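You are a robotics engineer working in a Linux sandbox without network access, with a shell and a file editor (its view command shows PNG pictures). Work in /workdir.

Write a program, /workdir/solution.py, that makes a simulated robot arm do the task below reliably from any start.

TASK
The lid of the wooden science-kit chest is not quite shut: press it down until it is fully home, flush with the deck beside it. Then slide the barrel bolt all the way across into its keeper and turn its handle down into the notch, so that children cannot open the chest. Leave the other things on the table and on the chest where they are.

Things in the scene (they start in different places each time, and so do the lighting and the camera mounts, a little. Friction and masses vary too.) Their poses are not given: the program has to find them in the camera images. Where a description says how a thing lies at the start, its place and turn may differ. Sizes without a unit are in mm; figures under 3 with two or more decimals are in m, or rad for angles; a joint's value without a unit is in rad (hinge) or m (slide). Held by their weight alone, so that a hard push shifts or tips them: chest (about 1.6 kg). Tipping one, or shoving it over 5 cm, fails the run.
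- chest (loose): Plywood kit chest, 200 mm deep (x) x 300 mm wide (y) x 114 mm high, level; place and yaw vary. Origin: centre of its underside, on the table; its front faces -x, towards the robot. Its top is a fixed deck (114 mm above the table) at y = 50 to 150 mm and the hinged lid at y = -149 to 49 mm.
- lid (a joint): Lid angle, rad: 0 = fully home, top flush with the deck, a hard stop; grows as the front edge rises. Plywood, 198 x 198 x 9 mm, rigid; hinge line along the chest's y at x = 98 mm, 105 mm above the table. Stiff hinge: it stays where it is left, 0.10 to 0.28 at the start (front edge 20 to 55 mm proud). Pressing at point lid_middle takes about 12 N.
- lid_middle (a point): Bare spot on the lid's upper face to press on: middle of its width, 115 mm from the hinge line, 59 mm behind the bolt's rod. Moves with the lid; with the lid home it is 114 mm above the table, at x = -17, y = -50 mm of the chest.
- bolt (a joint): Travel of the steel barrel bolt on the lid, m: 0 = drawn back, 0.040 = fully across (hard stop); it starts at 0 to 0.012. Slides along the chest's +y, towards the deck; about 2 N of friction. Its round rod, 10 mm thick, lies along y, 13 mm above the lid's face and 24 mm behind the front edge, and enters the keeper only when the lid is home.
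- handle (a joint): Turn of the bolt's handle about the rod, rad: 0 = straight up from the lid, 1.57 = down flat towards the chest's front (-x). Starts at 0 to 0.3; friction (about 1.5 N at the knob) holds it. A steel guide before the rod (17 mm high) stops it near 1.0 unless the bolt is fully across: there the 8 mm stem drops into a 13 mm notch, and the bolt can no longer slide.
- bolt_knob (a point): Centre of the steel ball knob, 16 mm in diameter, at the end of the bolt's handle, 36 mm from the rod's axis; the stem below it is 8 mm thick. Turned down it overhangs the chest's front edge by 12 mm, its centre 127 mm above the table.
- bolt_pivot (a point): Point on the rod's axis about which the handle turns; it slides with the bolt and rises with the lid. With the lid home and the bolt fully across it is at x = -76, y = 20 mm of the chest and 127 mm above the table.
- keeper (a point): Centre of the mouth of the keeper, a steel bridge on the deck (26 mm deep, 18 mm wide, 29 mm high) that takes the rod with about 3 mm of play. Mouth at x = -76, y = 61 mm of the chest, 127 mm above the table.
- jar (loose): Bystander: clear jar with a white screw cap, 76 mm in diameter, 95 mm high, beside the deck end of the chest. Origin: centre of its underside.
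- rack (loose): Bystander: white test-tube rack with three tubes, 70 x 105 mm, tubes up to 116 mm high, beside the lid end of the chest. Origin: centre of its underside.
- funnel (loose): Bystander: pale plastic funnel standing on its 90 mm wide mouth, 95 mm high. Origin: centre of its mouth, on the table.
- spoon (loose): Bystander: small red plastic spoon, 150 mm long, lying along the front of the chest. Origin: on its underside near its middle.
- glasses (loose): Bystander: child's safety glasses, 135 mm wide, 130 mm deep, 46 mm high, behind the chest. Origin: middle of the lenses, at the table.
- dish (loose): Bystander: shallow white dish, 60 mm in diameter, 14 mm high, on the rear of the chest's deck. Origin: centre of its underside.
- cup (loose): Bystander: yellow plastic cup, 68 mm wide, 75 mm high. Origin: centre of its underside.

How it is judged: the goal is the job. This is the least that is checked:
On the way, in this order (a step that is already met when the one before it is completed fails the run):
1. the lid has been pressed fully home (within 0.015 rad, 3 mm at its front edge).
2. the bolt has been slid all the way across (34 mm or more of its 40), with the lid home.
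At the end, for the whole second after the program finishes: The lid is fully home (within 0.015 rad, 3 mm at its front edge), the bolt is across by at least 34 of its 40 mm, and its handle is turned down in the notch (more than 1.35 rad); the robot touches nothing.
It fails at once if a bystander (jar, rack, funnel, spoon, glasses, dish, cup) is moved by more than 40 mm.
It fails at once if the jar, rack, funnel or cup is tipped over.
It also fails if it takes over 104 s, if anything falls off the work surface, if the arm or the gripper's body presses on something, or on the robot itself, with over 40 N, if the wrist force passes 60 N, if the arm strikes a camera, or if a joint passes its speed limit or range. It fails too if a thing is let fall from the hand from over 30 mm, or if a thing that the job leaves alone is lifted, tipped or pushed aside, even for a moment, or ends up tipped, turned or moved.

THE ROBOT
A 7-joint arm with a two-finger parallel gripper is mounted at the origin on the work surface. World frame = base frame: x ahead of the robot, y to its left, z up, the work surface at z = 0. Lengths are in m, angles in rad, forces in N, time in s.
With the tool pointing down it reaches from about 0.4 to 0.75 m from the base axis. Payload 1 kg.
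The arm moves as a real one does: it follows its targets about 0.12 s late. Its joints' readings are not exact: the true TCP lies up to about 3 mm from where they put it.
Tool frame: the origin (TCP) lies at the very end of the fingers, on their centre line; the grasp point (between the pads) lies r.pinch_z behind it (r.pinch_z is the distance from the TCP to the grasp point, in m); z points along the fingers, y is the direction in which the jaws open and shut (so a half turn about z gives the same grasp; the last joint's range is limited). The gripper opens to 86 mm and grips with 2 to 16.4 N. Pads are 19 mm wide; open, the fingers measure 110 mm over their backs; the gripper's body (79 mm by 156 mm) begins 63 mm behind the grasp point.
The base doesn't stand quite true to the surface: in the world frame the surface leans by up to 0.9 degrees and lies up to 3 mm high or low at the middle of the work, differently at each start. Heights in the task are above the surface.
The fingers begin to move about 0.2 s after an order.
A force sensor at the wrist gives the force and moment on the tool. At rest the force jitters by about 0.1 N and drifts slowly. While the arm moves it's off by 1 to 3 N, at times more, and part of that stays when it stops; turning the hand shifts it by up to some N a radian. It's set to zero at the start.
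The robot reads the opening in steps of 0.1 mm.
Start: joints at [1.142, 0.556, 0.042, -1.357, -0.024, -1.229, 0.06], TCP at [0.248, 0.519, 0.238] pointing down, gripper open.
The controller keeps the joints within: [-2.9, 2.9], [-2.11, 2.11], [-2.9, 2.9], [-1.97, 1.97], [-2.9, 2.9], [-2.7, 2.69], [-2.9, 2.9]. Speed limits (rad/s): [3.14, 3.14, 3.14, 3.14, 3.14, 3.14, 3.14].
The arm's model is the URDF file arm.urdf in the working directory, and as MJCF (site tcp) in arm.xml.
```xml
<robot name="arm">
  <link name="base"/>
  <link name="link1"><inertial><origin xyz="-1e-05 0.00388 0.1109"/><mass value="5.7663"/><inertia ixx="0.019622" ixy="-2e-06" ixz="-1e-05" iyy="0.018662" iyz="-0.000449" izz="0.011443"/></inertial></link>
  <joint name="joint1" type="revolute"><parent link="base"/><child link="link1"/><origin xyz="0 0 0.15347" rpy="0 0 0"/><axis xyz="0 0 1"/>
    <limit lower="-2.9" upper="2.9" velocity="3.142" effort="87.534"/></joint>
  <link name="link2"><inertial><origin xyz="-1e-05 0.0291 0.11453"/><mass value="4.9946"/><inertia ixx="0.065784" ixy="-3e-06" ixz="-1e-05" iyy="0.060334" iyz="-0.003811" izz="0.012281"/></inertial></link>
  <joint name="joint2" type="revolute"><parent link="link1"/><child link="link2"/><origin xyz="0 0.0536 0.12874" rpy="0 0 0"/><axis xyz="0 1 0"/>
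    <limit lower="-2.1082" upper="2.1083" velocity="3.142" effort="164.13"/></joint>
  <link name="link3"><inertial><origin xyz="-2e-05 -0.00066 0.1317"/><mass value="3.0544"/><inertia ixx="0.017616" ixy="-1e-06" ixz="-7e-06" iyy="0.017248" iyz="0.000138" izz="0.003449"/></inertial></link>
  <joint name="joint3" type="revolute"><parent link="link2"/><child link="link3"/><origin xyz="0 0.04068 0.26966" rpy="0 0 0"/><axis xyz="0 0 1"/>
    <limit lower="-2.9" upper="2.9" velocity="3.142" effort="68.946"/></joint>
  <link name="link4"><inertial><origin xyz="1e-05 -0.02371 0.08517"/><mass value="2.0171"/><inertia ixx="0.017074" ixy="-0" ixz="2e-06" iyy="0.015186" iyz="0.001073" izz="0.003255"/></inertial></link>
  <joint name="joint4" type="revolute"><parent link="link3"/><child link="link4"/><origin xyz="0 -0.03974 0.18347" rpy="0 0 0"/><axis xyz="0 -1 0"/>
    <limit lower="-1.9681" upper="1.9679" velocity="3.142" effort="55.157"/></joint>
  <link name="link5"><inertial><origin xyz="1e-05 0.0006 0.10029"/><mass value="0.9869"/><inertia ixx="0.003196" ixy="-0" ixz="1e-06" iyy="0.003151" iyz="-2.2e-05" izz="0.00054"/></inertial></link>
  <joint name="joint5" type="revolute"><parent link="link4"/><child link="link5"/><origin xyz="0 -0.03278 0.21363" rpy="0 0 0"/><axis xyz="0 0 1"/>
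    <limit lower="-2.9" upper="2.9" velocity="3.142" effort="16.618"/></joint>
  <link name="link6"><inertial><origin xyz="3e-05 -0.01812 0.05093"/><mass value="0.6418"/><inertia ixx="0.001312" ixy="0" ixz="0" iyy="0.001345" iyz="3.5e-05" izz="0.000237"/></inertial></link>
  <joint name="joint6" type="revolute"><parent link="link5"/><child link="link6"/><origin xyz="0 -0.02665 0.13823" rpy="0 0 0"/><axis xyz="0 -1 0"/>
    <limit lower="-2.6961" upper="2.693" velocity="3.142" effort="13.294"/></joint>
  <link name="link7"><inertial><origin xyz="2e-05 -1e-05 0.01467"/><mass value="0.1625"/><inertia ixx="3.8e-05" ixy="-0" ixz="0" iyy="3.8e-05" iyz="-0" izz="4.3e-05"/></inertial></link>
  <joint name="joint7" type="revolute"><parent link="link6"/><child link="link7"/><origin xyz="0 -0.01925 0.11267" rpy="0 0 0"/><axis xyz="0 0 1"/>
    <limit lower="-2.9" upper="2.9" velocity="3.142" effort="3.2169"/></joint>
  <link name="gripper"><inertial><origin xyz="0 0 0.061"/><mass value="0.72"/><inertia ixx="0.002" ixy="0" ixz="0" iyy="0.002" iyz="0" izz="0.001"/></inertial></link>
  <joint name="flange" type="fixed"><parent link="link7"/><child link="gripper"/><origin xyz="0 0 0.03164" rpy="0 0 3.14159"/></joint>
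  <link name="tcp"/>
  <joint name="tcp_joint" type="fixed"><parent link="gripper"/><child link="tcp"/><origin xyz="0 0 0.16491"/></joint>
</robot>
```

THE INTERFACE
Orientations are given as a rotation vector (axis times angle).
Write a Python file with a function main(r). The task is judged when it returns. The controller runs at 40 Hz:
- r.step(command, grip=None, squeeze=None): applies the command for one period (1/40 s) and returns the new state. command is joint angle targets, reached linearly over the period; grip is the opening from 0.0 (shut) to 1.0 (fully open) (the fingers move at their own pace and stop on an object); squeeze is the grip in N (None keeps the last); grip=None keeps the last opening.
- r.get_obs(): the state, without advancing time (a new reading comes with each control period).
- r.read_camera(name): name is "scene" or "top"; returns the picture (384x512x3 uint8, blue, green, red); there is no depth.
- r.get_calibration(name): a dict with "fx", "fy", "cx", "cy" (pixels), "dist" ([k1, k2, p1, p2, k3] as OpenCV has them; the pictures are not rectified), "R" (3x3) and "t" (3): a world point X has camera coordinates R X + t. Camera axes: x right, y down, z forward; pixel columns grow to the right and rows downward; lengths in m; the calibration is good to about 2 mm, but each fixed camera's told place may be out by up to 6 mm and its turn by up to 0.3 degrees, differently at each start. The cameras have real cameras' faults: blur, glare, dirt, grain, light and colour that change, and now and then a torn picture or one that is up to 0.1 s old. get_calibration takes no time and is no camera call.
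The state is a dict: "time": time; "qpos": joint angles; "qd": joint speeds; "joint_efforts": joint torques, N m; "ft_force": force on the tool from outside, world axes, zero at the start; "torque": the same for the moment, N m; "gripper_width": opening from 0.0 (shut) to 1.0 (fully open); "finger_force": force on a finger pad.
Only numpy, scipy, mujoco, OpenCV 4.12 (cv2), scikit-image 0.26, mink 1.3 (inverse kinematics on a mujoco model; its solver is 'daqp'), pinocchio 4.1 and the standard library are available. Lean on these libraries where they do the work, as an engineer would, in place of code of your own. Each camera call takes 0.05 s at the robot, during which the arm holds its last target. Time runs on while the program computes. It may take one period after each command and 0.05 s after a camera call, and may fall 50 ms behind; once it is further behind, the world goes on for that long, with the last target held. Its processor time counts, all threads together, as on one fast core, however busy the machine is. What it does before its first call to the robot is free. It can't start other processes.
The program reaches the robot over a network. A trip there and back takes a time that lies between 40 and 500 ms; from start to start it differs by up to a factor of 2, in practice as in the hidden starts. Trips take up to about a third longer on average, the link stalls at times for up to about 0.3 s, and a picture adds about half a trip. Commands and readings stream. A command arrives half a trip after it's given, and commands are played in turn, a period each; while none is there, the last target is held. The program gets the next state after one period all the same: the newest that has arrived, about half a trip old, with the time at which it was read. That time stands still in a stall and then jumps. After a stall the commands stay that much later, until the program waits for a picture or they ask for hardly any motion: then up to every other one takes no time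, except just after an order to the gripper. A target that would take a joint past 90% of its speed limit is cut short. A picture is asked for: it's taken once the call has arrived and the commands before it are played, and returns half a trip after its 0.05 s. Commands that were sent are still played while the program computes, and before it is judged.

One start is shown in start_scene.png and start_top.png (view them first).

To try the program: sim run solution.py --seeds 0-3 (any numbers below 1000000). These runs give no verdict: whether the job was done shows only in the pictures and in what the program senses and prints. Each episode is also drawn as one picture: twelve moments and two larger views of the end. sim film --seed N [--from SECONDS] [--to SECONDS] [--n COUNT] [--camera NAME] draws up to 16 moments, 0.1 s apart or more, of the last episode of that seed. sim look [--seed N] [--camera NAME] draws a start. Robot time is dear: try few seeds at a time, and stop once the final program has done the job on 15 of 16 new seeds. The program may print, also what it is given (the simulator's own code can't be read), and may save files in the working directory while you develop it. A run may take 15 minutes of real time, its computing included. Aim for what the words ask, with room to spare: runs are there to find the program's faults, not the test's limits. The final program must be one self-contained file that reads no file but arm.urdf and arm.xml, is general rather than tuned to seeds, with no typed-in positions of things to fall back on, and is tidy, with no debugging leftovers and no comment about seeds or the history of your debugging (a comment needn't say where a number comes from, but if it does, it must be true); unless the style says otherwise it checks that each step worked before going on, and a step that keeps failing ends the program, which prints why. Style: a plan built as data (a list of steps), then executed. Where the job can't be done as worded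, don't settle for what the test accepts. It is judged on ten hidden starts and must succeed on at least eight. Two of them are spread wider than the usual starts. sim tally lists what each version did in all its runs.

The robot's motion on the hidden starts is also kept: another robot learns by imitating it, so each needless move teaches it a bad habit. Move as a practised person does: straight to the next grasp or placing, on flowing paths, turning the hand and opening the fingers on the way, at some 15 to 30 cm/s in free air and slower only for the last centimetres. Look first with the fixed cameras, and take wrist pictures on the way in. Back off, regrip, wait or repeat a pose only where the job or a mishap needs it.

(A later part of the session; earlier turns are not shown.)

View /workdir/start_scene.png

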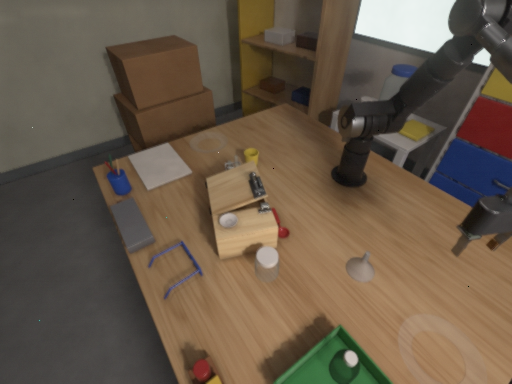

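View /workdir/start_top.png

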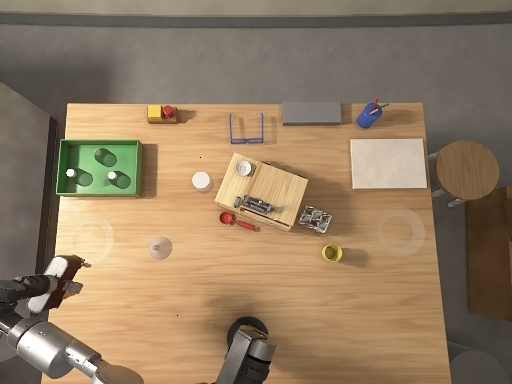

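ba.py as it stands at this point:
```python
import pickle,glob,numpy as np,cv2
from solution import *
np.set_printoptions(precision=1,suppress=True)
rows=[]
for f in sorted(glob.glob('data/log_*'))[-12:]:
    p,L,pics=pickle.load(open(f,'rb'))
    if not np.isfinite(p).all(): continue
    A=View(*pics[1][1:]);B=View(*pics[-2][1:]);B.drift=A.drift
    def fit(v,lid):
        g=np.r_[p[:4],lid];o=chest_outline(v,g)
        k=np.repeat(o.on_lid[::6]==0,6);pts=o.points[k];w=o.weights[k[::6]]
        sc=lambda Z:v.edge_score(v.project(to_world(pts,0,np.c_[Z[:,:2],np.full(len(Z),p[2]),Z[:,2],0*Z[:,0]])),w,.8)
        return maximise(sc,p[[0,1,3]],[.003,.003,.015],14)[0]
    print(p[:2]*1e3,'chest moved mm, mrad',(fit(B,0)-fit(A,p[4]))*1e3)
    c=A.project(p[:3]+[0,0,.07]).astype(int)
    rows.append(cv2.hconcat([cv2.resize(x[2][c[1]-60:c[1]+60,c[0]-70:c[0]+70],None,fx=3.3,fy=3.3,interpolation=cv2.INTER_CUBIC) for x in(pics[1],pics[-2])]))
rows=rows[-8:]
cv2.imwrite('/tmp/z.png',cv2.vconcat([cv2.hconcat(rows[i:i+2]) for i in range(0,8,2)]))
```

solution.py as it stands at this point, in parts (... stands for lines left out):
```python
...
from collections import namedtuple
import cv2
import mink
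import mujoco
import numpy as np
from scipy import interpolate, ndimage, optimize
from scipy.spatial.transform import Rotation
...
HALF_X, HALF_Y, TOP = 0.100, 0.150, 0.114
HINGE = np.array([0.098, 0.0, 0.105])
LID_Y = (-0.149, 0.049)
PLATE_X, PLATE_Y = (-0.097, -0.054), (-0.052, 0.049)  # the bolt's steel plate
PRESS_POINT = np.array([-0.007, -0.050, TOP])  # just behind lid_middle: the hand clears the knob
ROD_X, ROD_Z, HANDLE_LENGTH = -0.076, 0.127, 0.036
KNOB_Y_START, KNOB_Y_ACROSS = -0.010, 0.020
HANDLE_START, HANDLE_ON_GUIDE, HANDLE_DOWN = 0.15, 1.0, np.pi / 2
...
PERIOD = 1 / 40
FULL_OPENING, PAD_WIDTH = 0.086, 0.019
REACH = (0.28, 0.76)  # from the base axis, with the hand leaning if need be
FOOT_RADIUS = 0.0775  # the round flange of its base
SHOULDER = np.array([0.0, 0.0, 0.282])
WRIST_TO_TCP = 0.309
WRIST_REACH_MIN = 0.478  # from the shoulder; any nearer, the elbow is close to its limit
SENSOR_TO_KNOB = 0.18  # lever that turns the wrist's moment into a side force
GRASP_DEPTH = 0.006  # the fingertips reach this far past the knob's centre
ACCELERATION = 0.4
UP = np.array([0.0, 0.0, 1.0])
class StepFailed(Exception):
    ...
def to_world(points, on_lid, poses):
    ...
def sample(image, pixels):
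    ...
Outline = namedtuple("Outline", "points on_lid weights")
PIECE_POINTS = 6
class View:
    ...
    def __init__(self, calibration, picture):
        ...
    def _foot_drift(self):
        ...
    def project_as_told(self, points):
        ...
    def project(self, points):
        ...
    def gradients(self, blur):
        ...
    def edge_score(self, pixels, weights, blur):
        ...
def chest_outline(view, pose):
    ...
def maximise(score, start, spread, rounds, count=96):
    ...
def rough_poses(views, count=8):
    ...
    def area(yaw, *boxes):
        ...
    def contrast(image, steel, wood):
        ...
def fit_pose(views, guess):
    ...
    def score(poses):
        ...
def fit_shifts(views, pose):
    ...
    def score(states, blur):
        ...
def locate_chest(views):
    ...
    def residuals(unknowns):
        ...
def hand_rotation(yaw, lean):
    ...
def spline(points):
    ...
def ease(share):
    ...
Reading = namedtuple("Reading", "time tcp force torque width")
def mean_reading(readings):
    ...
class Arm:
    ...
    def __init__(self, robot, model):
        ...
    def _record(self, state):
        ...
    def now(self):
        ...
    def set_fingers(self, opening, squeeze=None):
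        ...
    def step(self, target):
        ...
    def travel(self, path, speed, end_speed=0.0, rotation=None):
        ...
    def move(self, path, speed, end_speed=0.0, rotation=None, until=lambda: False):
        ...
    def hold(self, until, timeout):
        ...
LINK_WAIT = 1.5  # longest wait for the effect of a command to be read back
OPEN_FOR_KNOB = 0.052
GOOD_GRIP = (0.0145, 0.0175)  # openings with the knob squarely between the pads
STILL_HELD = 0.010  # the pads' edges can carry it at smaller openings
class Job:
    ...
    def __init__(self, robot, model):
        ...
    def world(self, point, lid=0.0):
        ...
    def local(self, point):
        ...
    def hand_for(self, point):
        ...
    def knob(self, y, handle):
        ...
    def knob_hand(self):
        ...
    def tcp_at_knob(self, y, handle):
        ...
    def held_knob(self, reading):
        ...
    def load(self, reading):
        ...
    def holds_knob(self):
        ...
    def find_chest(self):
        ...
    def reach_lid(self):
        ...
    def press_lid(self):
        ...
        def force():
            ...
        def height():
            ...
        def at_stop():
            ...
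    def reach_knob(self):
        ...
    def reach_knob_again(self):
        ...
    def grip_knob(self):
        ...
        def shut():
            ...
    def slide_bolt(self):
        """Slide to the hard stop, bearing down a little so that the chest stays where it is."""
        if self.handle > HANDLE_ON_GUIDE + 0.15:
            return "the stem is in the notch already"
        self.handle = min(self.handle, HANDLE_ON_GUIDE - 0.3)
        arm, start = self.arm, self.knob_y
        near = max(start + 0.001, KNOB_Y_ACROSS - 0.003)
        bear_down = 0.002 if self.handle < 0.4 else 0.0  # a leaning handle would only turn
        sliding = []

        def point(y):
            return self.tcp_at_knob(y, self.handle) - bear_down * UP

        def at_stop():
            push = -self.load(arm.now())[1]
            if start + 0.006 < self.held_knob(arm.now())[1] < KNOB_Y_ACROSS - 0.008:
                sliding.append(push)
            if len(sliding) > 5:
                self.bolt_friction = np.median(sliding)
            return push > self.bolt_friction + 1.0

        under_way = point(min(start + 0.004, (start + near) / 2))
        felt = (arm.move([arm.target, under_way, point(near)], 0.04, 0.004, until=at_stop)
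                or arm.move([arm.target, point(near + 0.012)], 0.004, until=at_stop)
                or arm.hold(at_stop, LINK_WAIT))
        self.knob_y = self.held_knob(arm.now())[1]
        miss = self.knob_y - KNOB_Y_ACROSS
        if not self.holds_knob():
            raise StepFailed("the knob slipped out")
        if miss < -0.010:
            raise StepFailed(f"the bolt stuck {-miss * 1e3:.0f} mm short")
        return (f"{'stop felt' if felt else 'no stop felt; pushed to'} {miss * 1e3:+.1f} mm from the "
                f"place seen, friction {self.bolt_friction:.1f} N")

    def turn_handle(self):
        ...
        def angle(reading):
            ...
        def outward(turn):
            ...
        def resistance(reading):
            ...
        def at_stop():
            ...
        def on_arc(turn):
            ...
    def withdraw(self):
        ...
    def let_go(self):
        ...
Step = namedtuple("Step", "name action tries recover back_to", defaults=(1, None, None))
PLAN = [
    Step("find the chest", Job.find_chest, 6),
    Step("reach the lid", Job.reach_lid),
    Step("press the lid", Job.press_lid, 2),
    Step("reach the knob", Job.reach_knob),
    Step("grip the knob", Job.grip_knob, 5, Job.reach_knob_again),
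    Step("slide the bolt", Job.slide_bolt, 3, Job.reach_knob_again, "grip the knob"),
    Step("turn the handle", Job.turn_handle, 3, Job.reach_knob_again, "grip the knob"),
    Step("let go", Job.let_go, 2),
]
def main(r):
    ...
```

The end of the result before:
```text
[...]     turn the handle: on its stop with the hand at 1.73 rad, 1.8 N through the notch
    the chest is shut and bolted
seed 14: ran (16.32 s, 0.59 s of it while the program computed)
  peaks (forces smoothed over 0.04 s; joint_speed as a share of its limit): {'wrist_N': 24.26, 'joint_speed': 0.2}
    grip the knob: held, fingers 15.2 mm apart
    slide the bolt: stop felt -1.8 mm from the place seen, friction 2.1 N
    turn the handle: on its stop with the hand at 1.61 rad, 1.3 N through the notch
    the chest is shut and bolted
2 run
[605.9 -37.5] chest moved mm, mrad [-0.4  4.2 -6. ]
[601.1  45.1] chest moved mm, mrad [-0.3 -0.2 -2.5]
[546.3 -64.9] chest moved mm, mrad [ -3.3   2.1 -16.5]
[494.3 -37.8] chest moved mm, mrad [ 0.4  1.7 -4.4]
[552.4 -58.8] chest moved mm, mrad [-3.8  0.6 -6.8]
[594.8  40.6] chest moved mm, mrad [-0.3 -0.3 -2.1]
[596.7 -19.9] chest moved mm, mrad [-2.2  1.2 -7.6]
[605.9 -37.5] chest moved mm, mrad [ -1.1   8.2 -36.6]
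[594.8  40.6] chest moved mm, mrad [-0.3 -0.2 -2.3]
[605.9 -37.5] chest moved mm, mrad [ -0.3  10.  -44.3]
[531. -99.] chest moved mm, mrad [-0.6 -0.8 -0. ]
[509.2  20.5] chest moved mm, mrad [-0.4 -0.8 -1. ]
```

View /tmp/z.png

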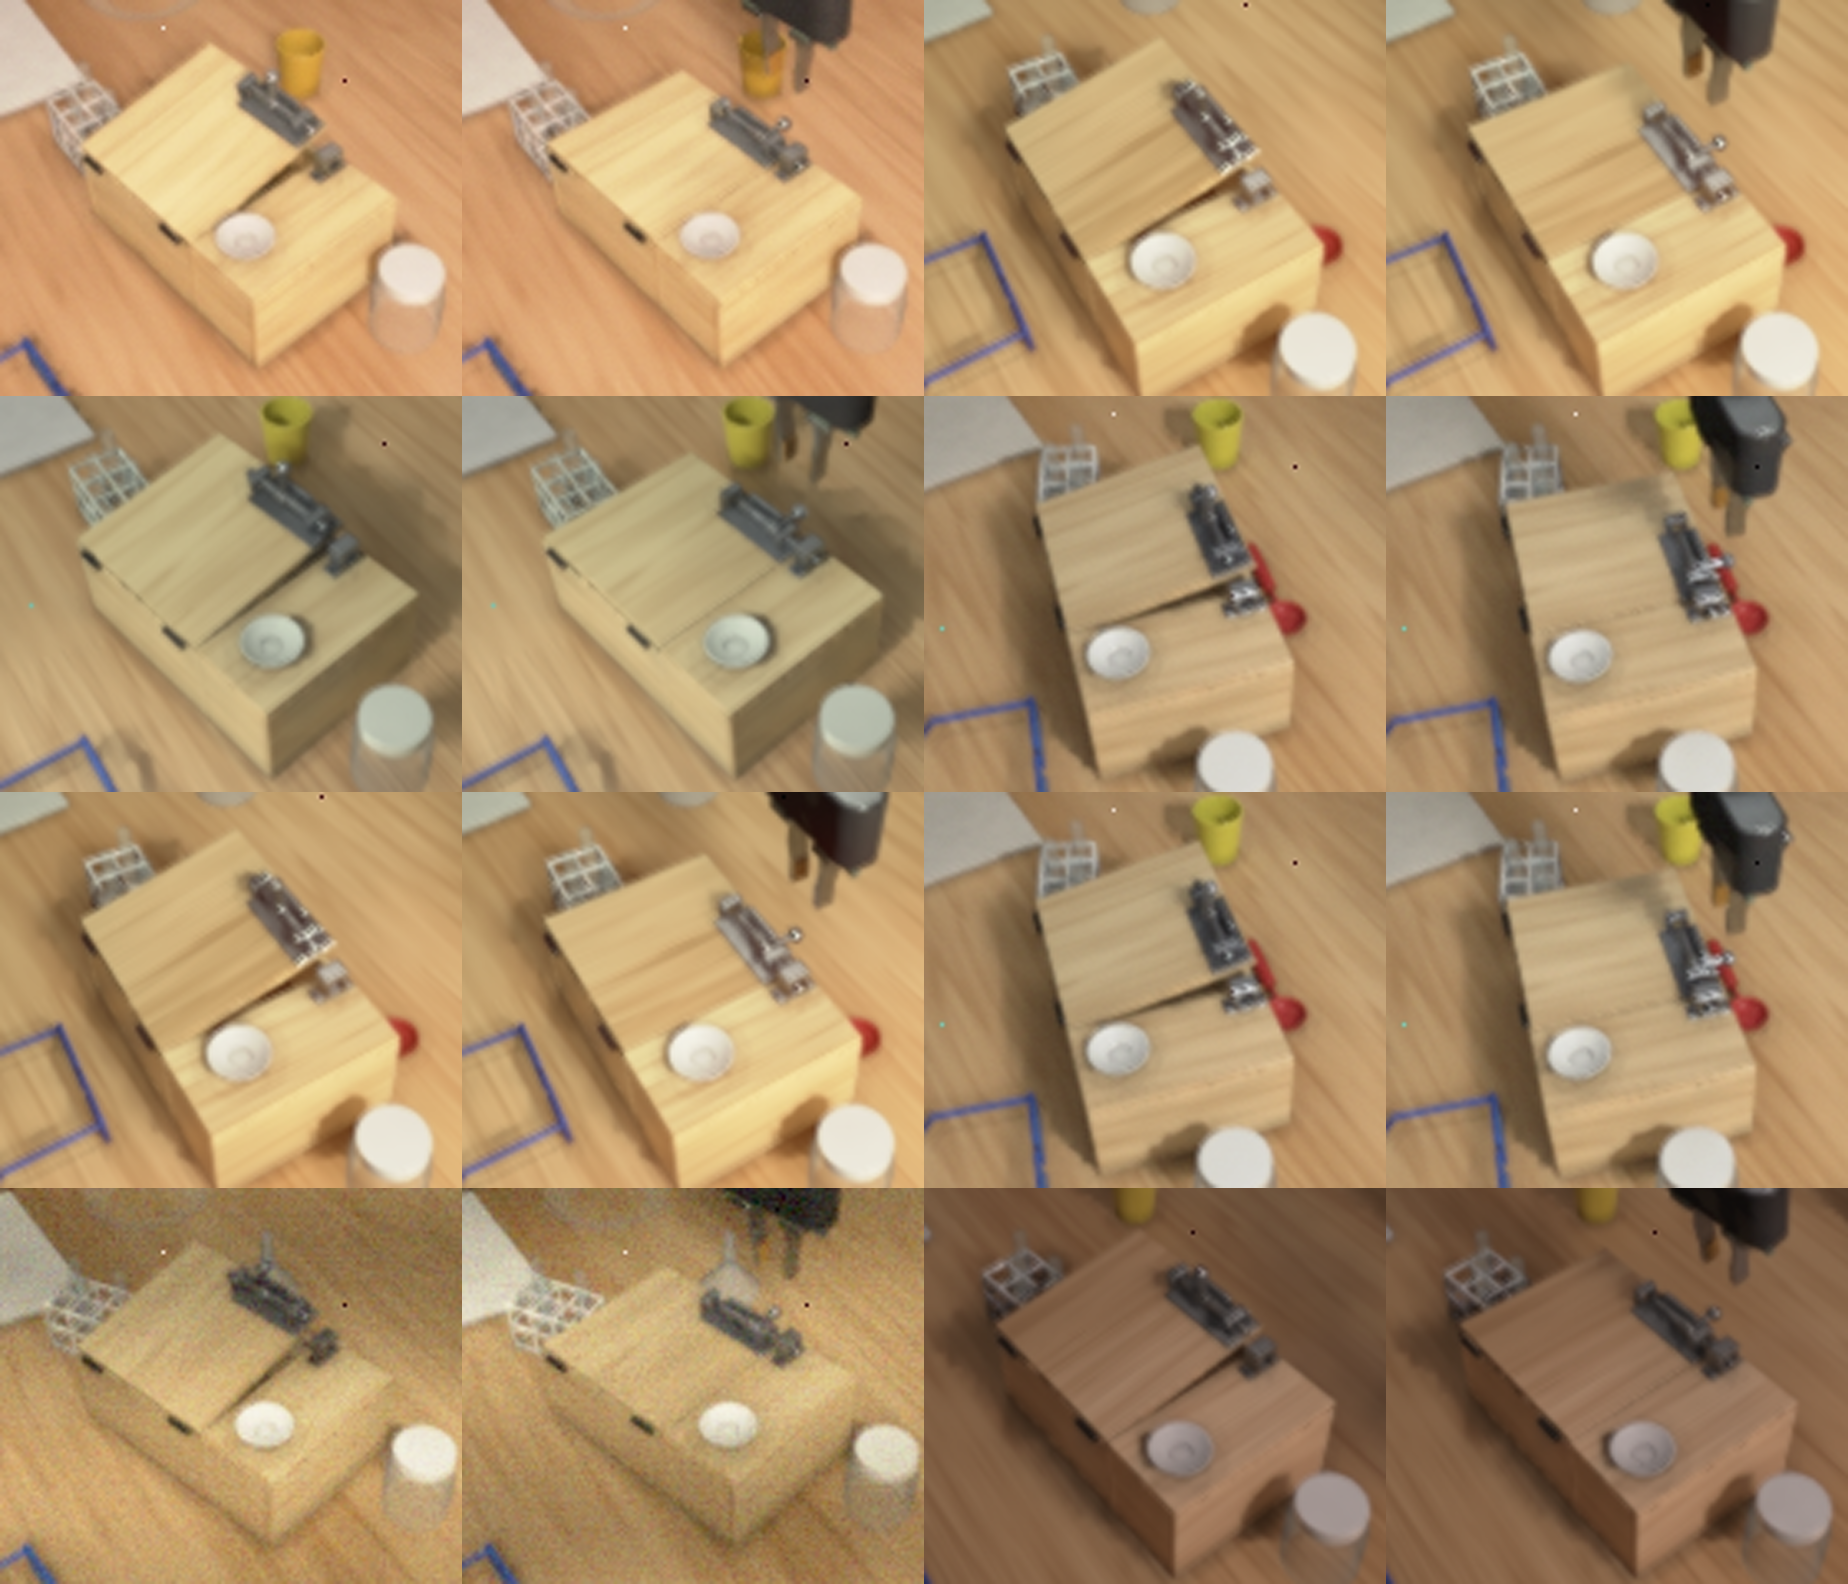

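```bash
cd /workdir; python plot.py -3 -1; cp /tmp/p.png /tmp/p1.png; sed -i 's/HANDLE_ON_GUIDE - 0.3)/HANDLE_ON_GUIDE - 0.1)  # lift the stem off the guide/' solution.py
inj(){ cat solution.py > dev.py; echo "$1" >> dev.py; cat wrap_tail.py >> dev.py; echo "== $3"; sim run dev.py --seeds $2 | grep -v 'reach the\|let go\|drawn\|find the\|printed\|press the'; }
inj "
_s=Job.slide_bolt; _n=[0]
def _g(j):
    _n[0]+=1
    if _n[0]>1: return _s(j)
    j.knob_y=0.010; j.bolt_friction=2.2; j.arm.move([j.arm.target,j.tcp_at_knob(j.knob_y,j.handle)],.03); return 'left short'
PLAN[5]=PLAN[5]._replace(action=_g)" 10 short; python plot.py -4 -1; python ba.py | tail -1
```

View /tmp/p.png

```text
== short
seed 10: ran (23.22 s, 0.61 s of it while the program computed)
  peaks (forces smoothed over 0.04 s; joint_speed as a share of its limit): {'wrist_N': 25.74, 'joint_speed': 0.17}
    grip the knob: held, fingers 15.2 mm apart
    slide the bolt: left short
    turn the handle failed: the stem came down on the guide, not in the notch
    grip the knob: held, fingers 15.2 mm apart
    slide the bolt: stop felt +6.3 mm from the place seen, friction 2.2 N
    turn the handle: on its stop with the hand at 1.60 rad, 1.3 N through the notch
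    the chest is shut and bolted
1 run
[605.9 -37.5] chest moved mm, mrad [ -0.3   8.8 -39.5]
```

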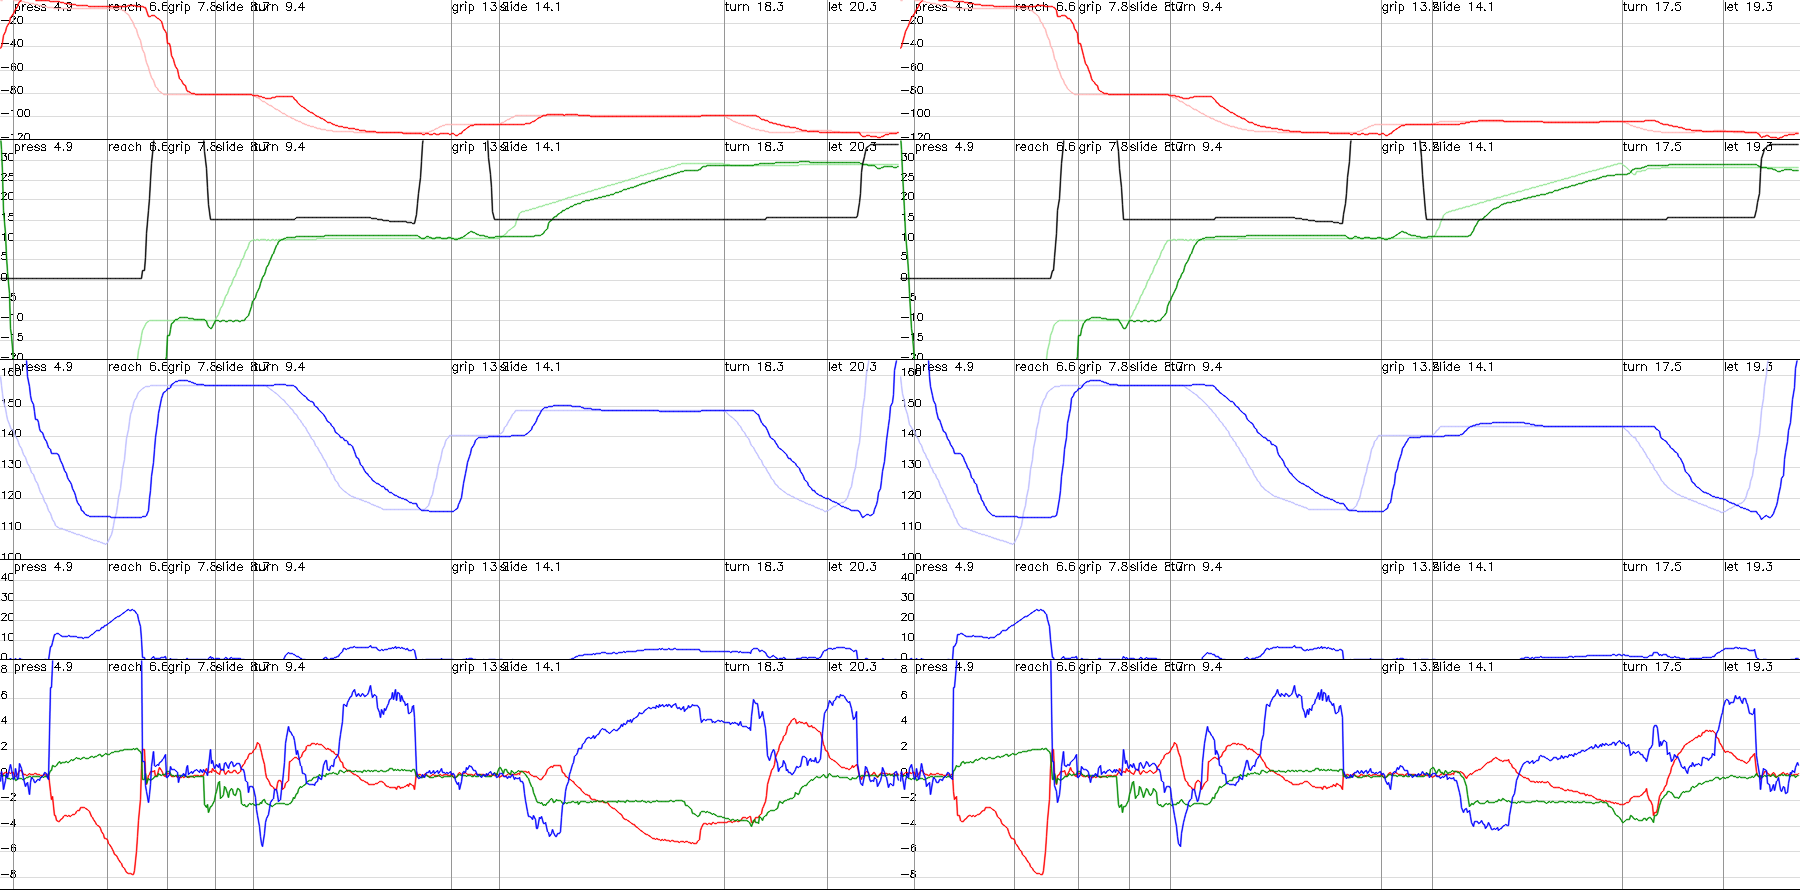

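```bash
cd /workdir; python - <<'E'
s=open('solution.py').read()
s=s.replace("        bear_down = 0.002 if self.handle < 0.4 else 0.0  # a leaning handle would only turn\n","").replace("bear_down * UP","0.002 * UP").replace("HANDLE_ON_GUIDE - 0.1)  #","HANDLE_ON_GUIDE - 0.12)  #")
open('solution.py','w').write(s)
E
inj(){ cat solution.py > dev.py; echo "$1" >> dev.py; cat wrap_tail.py >> dev.py; echo "== $3"; sim run dev.py --seeds $2 | grep -v 'reach the\|let go\|drawn\|find the\|printed\|press the'; }
inj "
_s=Job.slide_bolt; _n=[0]
def _g(j):
    _n[0]+=1
    if _n[0]>1: return _s(j)
    j.knob_y=0.010; j.bolt_friction=2.2; j.arm.move([j.arm.target,j.tcp_at_knob(j.knob_y,j.handle)],.03); return 'left short'
PLAN[5]=PLAN[5]._replace(action=_g)" 10 short; python ba.py | tail -1; sed -n '/- moving/,$p' solution.py; awk 'length>108' solution.py
cat > ik.py <<'E'
from solution import *
class R:
    q=np.array([1.142,0.556,0.042,-1.357,-0.024,-1.229,0.06]);t=0;vmax=0
    def get_obs(s): return dict(time=s.t,qpos=s.q,ft_force=np.zeros(3),torque=np.zeros(3),gripper_width=1)
    def step(s,q,**k): s.vmax=max(s.vmax,np.abs(q-s.q).max()*40);s.q=q.copy();s.t+=.025;return s.get_obs()
m=mujoco.MjModel.from_xml_path('arm.xml')
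for x,y,yaw in [(.42,0,0),(.43,.25,.7),(.43,-.25,-.7),(.45,.2,-.7),(.45,-.2,.7),(.7,.2,0),(.68,-.28,.6),(.74,0,0)]:
    r=R();j=Job(r,m);j.pose=np.array([x,y,0,yaw,.28]);j.axes=Rotation.from_euler('z',yaw).as_matrix();j.rest=j.arm.now();a=j.arm;E=[]
    e=lambda:E.append(round(1e3*np.linalg.norm(a.readings[-1].tcp-a.target),1))
    j.reach_lid();e();a.move([a.target,j.world(PRESS_POINT)],.04);e();j.reach_knob();e();a.move([a.target,j.tcp_at_knob(.02,1.57)-.01*UP],.04);e()
    print(x,y,yaw,E,r.q.round(2),round(r.vmax,2),'lean',round(np.arcsin(abs(a.rotation.apply([1,0,0])[2])),2))
E
python ik.py
```

```text
== short
seed 10: ran (23.08 s, 0.61 s of it while the program computed)
  peaks (forces smoothed over 0.04 s; joint_speed as a share of its limit): {'wrist_N': 25.74, 'joint_speed': 0.17}
    grip the knob: held, fingers 15.2 mm apart
    slide the bolt: left short
    turn the handle failed: the stem came down on the guide, not in the notch
    grip the knob: held, fingers 15.2 mm apart
    slide the bolt: stop felt +6.8 mm from the place seen, friction 2.2 N
    turn the handle: on its stop with the hand at 1.59 rad, 1.2 N through the notch
    the chest is shut and bolted
1 run
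[605.9 -37.5] chest moved mm, mrad [ -0.4   9.9 -46.9]
# --------------------------------------------------------------------------------------- moving

def hand_rotation(yaw, lean):
    """Fingers down, jaws along the yawed y axis, the wrist leaning towards the yawed +x."""
    return Rotation.from_euler("ZYX", [yaw, lean, np.pi])


def spline(points):
    """A smooth curve that starts and ends at the end points and rounds off the others."""
    degree = min(3, len(points) - 1)
    knots = np.r_[[0] * degree, np.linspace(0, 1, len(points) - degree + 1), [1] * degree]
    return interpolate.BSpline(knots, np.array(points), degree)(np.linspace(0, 1, 200))


def ease(share):
    share = np.clip(share, 0, 1)
    return share * share * (3 - 2 * share)


Reading = namedtuple("Reading", "time tcp force torque width")


def mean_reading(readings):
    return Reading(*(np.mean(column, 0) for column in zip(*readings)))


class Arm:
    """Streams TCP targets to the robot and keeps the readings that come back."""

    def __init__(self, robot, model):
        self.robot = robot
        self.commanded, self.measured = mink.Configuration(model), mink.Configuration(model)
        self.tcp_task = mink.FrameTask("tcp", "site", position_cost=1.0, orientation_cost=0.3)
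        self.elbow_task = mink.PostureTask(model, cost=0.02 * np.eye(model.nv)[2])
        self.limits = [mink.ConfigurationLimit(model, min_distance_from_limits=0.02)]
        state = robot.get_obs()
        self.commanded.update(state["qpos"])
        self.elbow_task.set_target(state["qpos"])
        pose = self.commanded.get_transform_frame_to_world("tcp", "site")
        self.target = pose.translation()
        self.rotation = Rotation.from_matrix(pose.rotation().as_matrix())
        self.speed, self.grip, self.squeeze = 0.0, None, None
        self.readings = []
        self._record(state)

    def _record(self, state):
        if self.readings and state["time"] <= self.readings[-1].time:
            return
        self.measured.update(state["qpos"])
        tcp = self.measured.get_transform_frame_to_world("tcp", "site").translation()
        self.readings.append(Reading(state["time"], tcp, np.array(state["ft_force"]),
                                     np.array(state["torque"]), state["gripper_width"] * FULL_OPENING))

    def now(self):
        """The newest readings, smoothed."""
        return mean_reading(self.readings[-3:])

    def set_fingers(self, opening, squeeze=None):
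        """Order an opening, which goes out with the next target."""
        self.grip, self.squeeze = opening / FULL_OPENING, squeeze

    def step(self, target):
        self.speed = np.linalg.norm(target - self.target) / PERIOD
        self.target = target
        self.tcp_task.set_target(mink.SE3.from_rotation_and_translation(
            mink.SO3.from_matrix(self.rotation.as_matrix()), target))
        for _ in range(2):
            velocity = mink.solve_ik(self.commanded, [self.tcp_task, self.elbow_task], PERIOD, "daqp",
                                     damping=1e-6, limits=self.limits)
            self.commanded.integrate_inplace(velocity, PERIOD)
        self._record(self.robot.step(self.commanded.q, grip=self.grip, squeeze=self.squeeze))
        self.grip = self.squeeze = None

    def travel(self, path, speed, end_speed=0.0, rotation=None):
        """Run along a polyline from the present speed; yields the distance left at each period."""
        marks = np.r_[0, np.cumsum(np.linalg.norm(np.diff(path, axis=0), axis=1))]
        length, done, pace = marks[-1], 0.0, self.speed
        first = self.rotation
        turn = np.zeros(3) if rotation is None else (rotation * first.inv()).as_rotvec()
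        change = ACCELERATION * PERIOD
        while done < length:
            braking = np.sqrt(end_speed ** 2 + 2 * ACCELERATION * (length - done) + change ** 2 / 4)
            pace = min(pace + change, max(speed, pace - change), braking - change / 2)
            done = min(length, done + max(pace, 0.002) * PERIOD)
            self.rotation = Rotation.from_rotvec(turn * ease(done / length / 0.9)) * first
            self.step(np.array([np.interp(done, marks, axis) for axis in np.transpose(path)]))
            yield length - done

    def move(self, path, speed, end_speed=0.0, rotation=None, until=lambda: False):
        """Run along a polyline; stops early, and gives True, as soon as `until` holds."""
        return any(until() for _ in self.travel(path, speed, end_speed, rotation))

    def hold(self, until, timeout):
        """Keep still until `until` holds; gives False if it did not in time."""
        for _ in range(round(timeout / PERIOD)):
            if until():
                return True
            self.step(self.target)
        return False


# -------------------------------------------------------------------------------------- the job

LINK_WAIT = 1.5  # longest wait for the effect of a command to be read back
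OPEN_FOR_KNOB = 0.052
GOOD_GRIP = (0.0145, 0.0175)  # openings with the knob squarely between the pads
STILL_HELD = 0.010  # the pads' edges can carry it at smaller openings


class Job:
    """The steps of the job and what they have learnt about the chest."""

    def __init__(self, robot, model):
        self.robot, self.arm = robot, Arm(robot, model)
        self.pose = self.axes = self.rest = None
        self.knob_y, self.handle = KNOB_Y_START, HANDLE_START
        self.rod_x = ROD_X
        self.search = iter([-0.008, 0.008, -0.016, 0.016])  # where to try the rod after a missed grip
        self.bolt_friction = 3.0  # a generous figure until it has been measured

    def world(self, point, lid=0.0):
        return to_world(point, 1, [*self.pose[:4], lid])[0, 0]

    def local(self, point):
        return self.axes.T @ (point - self.pose[:3])

    def hand_for(self, point):
        """The most upright hand with which the elbow can fold enough to reach a chest point."""
        for lean in np.arange(0, 0.55, 0.02):
            rotation = hand_rotation(self.pose[3], lean)
            wrist = self.world(point) - WRIST_TO_TCP * rotation.apply(UP)
            if np.linalg.norm(wrist - SHOULDER) >= WRIST_REACH_MIN:
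                break
        return rotation

    def knob(self, y, handle):
        return np.array([self.rod_x - HANDLE_LENGTH * np.sin(handle), y,
                         ROD_Z + HANDLE_LENGTH * np.cos(handle)])

    def knob_hand(self):
        return self.hand_for(self.knob(KNOB_Y_ACROSS, HANDLE_DOWN) - GRASP_DEPTH * UP)

    def tcp_at_knob(self, y, handle):
        return self.world(self.knob(y, handle)) + GRASP_DEPTH * self.knob_hand().apply(UP)

    def held_knob(self, reading):
        """Where a held knob is on the chest, going by the joints' readings."""
        return self.local(reading.tcp - GRASP_DEPTH * self.arm.rotation.apply(UP))

    def load(self, reading):
        """Force on the fingers in chest axes; sideways, the moment is the steadier measure."""
        moment = self.axes.T @ (reading.torque - self.rest.torque)
        return np.array([-moment[1] / SENSOR_TO_KNOB, moment[0] / SENSOR_TO_KNOB,
                         reading.force[2] - self.rest.force[2]])

    def holds_knob(self):
        return self.arm.now().width > STILL_HELD

    def find_chest(self):
        views = [View(self.robot.get_calibration(name), self.robot.read_camera(name))
                 for name in ("top", "scene")]
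        pose, quality, misfit = locate_chest(views)
        if quality < 0.75 or misfit > 5.0:
            raise StepFailed(f"no clear chest in the pictures (edges {quality:.2f}, misfit {misfit:.1f})")
        self.pose, self.axes = pose, Rotation.from_euler("z", pose[3]).as_matrix()
        self.rest = self.arm.now()
        return (f"at ({pose[0]:.3f}, {pose[1]:.3f}), yaw {pose[3]:.2f}, lid {pose[4]:.2f} "
                f"(edges {quality:.2f}, misfit {misfit:.1f})")

    def reach_lid(self):
        """Come in over the deck, behind the bolt, shutting the fingers on the way."""
        arm = self.arm
        hover = self.world(PRESS_POINT, self.pose[4] + 0.12)
        over_deck = self.world([PRESS_POINT[0], 0.10, 0.26])
        arm.set_fingers(0.0, squeeze=16)
        if arm.move(spline([arm.target, over_deck, hover + 0.08 * UP, hover]), 0.28, 0.04,
                    self.hand_for(PRESS_POINT), until=lambda: np.linalg.norm(arm.now().force) > 15):
            raise StepFailed("met something on the way")
        return "above the lid"

    def press_lid(self):
        """Follow the lid down until the fingers stand still under a rising force."""
        arm = self.arm

        def force():
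            return arm.now().force[2] - self.rest.force[2]

        def height():
            return self.local(arm.now().tcp)[2] - TOP

        def at_stop():
            still = arm.readings[-5].tcp[2] - arm.readings[-1].tcp[2] < 0.0002
            return force() > 30 or (force() > 17 and still and height() < 0.010)

        home = self.world(PRESS_POINT)
        felt = False
        if self.local(arm.target)[2] > TOP:
            felt = arm.move(spline([arm.target, home + 0.006 * UP, home]), 0.04, 0.006, until=at_stop)
        felt = felt or arm.move([arm.target, home - 0.022 * UP], 0.006, until=at_stop)
        if not (felt or arm.hold(at_stop, LINK_WAIT)) or abs(height()) > 0.012:
            raise StepFailed(f"no stop at deck height ({force():.0f} N at {height() * 1e3:+.1f} mm)")
        report = f"home with {force():.0f} N, {height() * 1e3:+.1f} mm from the height seen"
        edge_drop = PAD_WIDTH / 2 * abs(arm.rotation.apply([1, 0, 0])[2])  # of a leaning fingertip
        self.pose[2] += height() - edge_drop
        return report

    def reach_knob(self):
        """Rise off the lid, opening the fingers, and bring them round the knob from behind."""
        arm = self.arm
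        goal = self.tcp_at_knob(self.knob_y, self.handle)
        behind = goal + 0.055 * self.axes[:, 0]
        path = spline([arm.target, arm.target + 0.04 * UP, behind, (behind + goal) / 2, goal])
        opened = False
        for _ in arm.travel(path, 0.16, rotation=self.knob_hand()):
            if not opened and self.local(arm.target)[2] > TOP - 0.006:
                arm.set_fingers(OPEN_FOR_KNOB)
                opened = True
        return "fingers either side of it"

    def reach_knob_again(self):
        """Open the fingers and shift them to where the knob is now thought to be."""
        arm = self.arm
        goal = self.tcp_at_knob(self.knob_y, self.handle)
        arm.set_fingers(OPEN_FOR_KNOB)
        arm.hold(lambda: arm.now().width > 0.03, LINK_WAIT)
        arm.move([arm.target, goal], 0.08)

    def grip_knob(self):
        """Shut the jaws along the rod, so that the knob can later turn between the pads."""
        arm = self.arm

        def shut():
            widths = [reading.width for reading in arm.readings[-4:]]
            return max(widths) < 0.03 and np.ptp(widths) < 0.0003

        arm.set_fingers(0.0, squeeze=8)
        if not (arm.hold(lambda: arm.now().width > OPEN_FOR_KNOB - 0.003, LINK_WAIT)
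                and arm.hold(shut, LINK_WAIT + 0.5)):
            raise StepFailed("the fingers did not open and shut")
        self.rest = mean_reading([r for r in arm.readings if r.width > OPEN_FOR_KNOB - 0.003][-10:])
        if not GOOD_GRIP[0] < arm.now().width < GOOD_GRIP[1]:
            self.rod_x = ROD_X + next(self.search, 0.0)
            raise StepFailed(f"the fingers shut to {arm.now().width * 1e3:.1f} mm, not on the knob")
        return f"held, fingers {arm.now().width * 1e3:.1f} mm apart"

    def slide_bolt(self):
        """Slide to the hard stop, bearing down a little so that the chest stays where it is."""
        if self.handle > HANDLE_ON_GUIDE + 0.15:
            return "the stem is in the notch already"
        self.handle = min(self.handle, HANDLE_ON_GUIDE - 0.12)  # lift the stem off the guide
        arm, start = self.arm, self.knob_y
        near = max(start + 0.001, KNOB_Y_ACROSS - 0.003)
        sliding = []

        def point(y):
            return self.tcp_at_knob(y, self.handle) - 0.002 * UP

        def at_stop():
            push = -self.load(arm.now())[1]
            if start + 0.006 < self.held_knob(arm.now())[1] < KNOB_Y_ACROSS - 0.008:
                sliding.append(push)
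            if len(sliding) > 5:
                self.bolt_friction = np.median(sliding)
            return push > self.bolt_friction + 1.0

        under_way = point(min(start + 0.004, (start + near) / 2))
        felt = (arm.move([arm.target, under_way, point(near)], 0.04, 0.004, until=at_stop)
                or arm.move([arm.target, point(near + 0.012)], 0.004, until=at_stop)
                or arm.hold(at_stop, LINK_WAIT))
        self.knob_y = self.held_knob(arm.now())[1]
        miss = self.knob_y - KNOB_Y_ACROSS
        if not self.holds_knob():
            raise StepFailed("the knob slipped out")
        if miss < -0.010:
            raise StepFailed(f"the bolt stuck {-miss * 1e3:.0f} mm short")
        return (f"{'stop felt' if felt else 'no stop felt; pushed to'} {miss * 1e3:+.1f} mm from the "
                f"place seen, friction {self.bolt_friction:.1f} N")

    def turn_handle(self):
        """Swing the knob down in a light grip, the arc giving way to any force along the stem."""
        arm = self.arm
        first = len(arm.readings)

        def angle(reading):
            x, _, z = self.held_knob(reading)
            return np.arctan2(self.rod_x - x, z - ROD_Z)

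        def outward(turn):
            return np.array([-np.sin(turn), 0, np.cos(turn)])

        def resistance(reading):
            return -self.load(reading) @ outward(angle(reading) + np.pi / 2)

        def at_stop():
            return angle(arm.now()) > 1.5 and resistance(arm.now()) > 3.8

        def on_arc(turn):
            past = max(0.0, turn - HANDLE_DOWN) * HANDLE_LENGTH
            wide = self.axes @ (0.0015 * outward(turn) + give)
            return self.tcp_at_knob(self.knob_y, min(turn, HANDLE_DOWN)) + wide - past * UP

        give, turn, felt = np.zeros(3), min(self.handle + 0.15, 1.5), False
        arm.move([arm.target, on_arc(turn)], 0.03, 0.03)
        light_from = min(turn + 0.15, 1.5)  # by then the hand no longer bears down
        while turn < HANDLE_DOWN + 0.3 and not felt:
            now = arm.now()
            if angle(now) > self.handle + 0.15:
                stem = outward(angle(now))
                give = np.clip(give + 0.0008 * PERIOD * (self.load(now) @ stem) * stem, -0.005, 0.005)
            self.knob_y = max(self.knob_y, self.held_knob(now)[1] - 0.0007)  # never draw the bolt back
            if turn >= light_from:
                arm.set_fingers(0.0, squeeze=3.4)
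                light_from = np.inf
            turn += np.interp(turn, [1.4, HANDLE_DOWN], [0.03, 0.007]) * PERIOD / HANDLE_LENGTH
            arm.step(on_arc(turn))
            felt = at_stop()
        felt = felt or arm.hold(at_stop, LINK_WAIT)
        held = [r for r in arm.readings[first - 1:] if r.width > STILL_HELD]
        past_guide = [resistance(r) for r in held if 1.15 < angle(r) < 1.35]
        if past_guide and np.median(past_guide) > 3.8:
            self.handle = HANDLE_ON_GUIDE
            raise StepFailed("the stem came down on the guide, not in the notch")
        if not (felt and self.holds_knob()):
            self.handle = np.clip(angle(held[-1]), self.handle, 1.45)
            raise StepFailed("no stop was felt" if self.holds_knob() else "the knob slipped out")
        return (f"on its stop with the hand at {angle(arm.now()):.2f} rad, "
                f"{np.median(past_guide or [0]):.1f} N through the notch")

    def withdraw(self):
        """Open the fingers and lift the hand clear."""
        arm = self.arm
        arm.set_fingers(0.034)
        off_edge = arm.target - 0.002 * self.axes[:, 0] + 0.003 * UP
        arm.move([arm.target, off_edge], 0.012, 0.012)  # takes as long as the fingers need to part
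        arm.move([off_edge, off_edge + 0.07 * UP], 0.16)

    def let_go(self):
        arm = self.arm
        self.withdraw()
        if not arm.hold(lambda: arm.now().tcp[2] > arm.target[2] - 0.02 and arm.now().width > 0.03, LINK_WAIT):
            raise StepFailed("the hand did not come clear")
        return "hand clear"


# A step that fails is followed by its `recover` action, if any, and the plan resumes at `back_to`.
Step = namedtuple("Step", "name action tries recover back_to", defaults=(1, None, None))

PLAN = [
    Step("find the chest", Job.find_chest, 6),
    Step("reach the lid", Job.reach_lid),
    Step("press the lid", Job.press_lid, 2),
    Step("reach the knob", Job.reach_knob),
    Step("grip the knob", Job.grip_knob, 5, Job.reach_knob_again),
    Step("slide the bolt", Job.slide_bolt, 3, Job.reach_knob_again, "grip the knob"),
    Step("turn the handle", Job.turn_handle, 3, Job.reach_knob_again, "grip the knob"),
    Step("let go", Job.let_go, 2),
]


def main(r):
    cv2.setNumThreads(1)
    job = Job(r, mujoco.MjModel.from_xml_path("arm.xml"))
    names = [step.name for step in PLAN]
    failures = dict.fromkeys(names, 0)
    index = 0
    while index < len(PLAN):
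        step = PLAN[index]
        try:
            print(f"{step.name}: {step.action(job)}")
            index += 1
        except StepFailed as reason:
            print(f"{step.name} failed: {reason}")
            failures[step.name] += 1
            if failures[step.name] >= step.tries:
                print(f"giving up: could not {step.name}")
                if job.pose is not None:
                    job.withdraw()
                return
            if step.recover:
                step.recover(job)
            index = names.index(step.back_to or step.name)
    print("the chest is shut and bolted")
    peaks = np.argwhere((best == ndimage.maximum_filter(best, 9)) & (radius > REACH[0]) & (radius < REACH[1]))
        if not arm.hold(lambda: arm.now().tcp[2] > arm.target[2] - 0.02 and arm.now().width > 0.03, LINK_WAIT):
0.42 0 0 [np.float64(0.0), np.float64(0.0), np.float64(0.0), np.float64(0.0)] [ 0.06  0.58  0.04 -1.91  0.03 -1.19  0.08] 1.15 lean 0.54
0.43 0.25 0.7 [np.float64(0.0), np.float64(0.0), np.float64(0.0), np.float64(0.0)] [ 0.58  0.52  0.04 -1.91 -0.05 -0.98 -0.05] 0.86 lean 0.26
0.43 -0.25 -0.7 [np.float64(0.0), np.float64(0.0), np.float64(0.0), np.float64(0.0)] [-0.44  0.5   0.04 -1.91  0.05 -0.94  0.26] 0.82 lean 0.22
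0.45 0.2 -0.7 [np.float64(0.0), np.float64(0.0), np.float64(0.0), np.float64(0.0)] [ 0.67  0.52  0.04 -1.86 -0.03 -0.77  1.43] 1.21 lean 0.0
0.45 -0.2 0.7 [np.float64(0.0), np.float64(0.0), np.float64(0.0), np.float64(0.1)] [-0.45  0.51  0.03 -1.95 -0.32 -0.81 -0.89] 1.29 lean 0.24
0.7 0.2 0 [np.float64(0.0), np.float64(0.0), np.float64(0.0), np.float64(0.0)] [ 0.37  0.79  0.04 -1.32 -0.03 -1.04  0.42] 0.71 lean 0.0
0.68 -0.28 0.6 [np.float64(0.0), np.float64(0.0), np.float64(0.0), np.float64(0.0)] [-0.5   0.86  0.04 -1.17 -0.04 -1.11 -1.06] 1.48 lean 0.0
0.74 0 0 [np.float64(0.0), np.float64(0.0), np.float64(0.0), np.float64(0.0)] [ 0.05  0.79  0.04 -1.32 -0.03 -1.04  0.09] 0.84 lean 0.0
```

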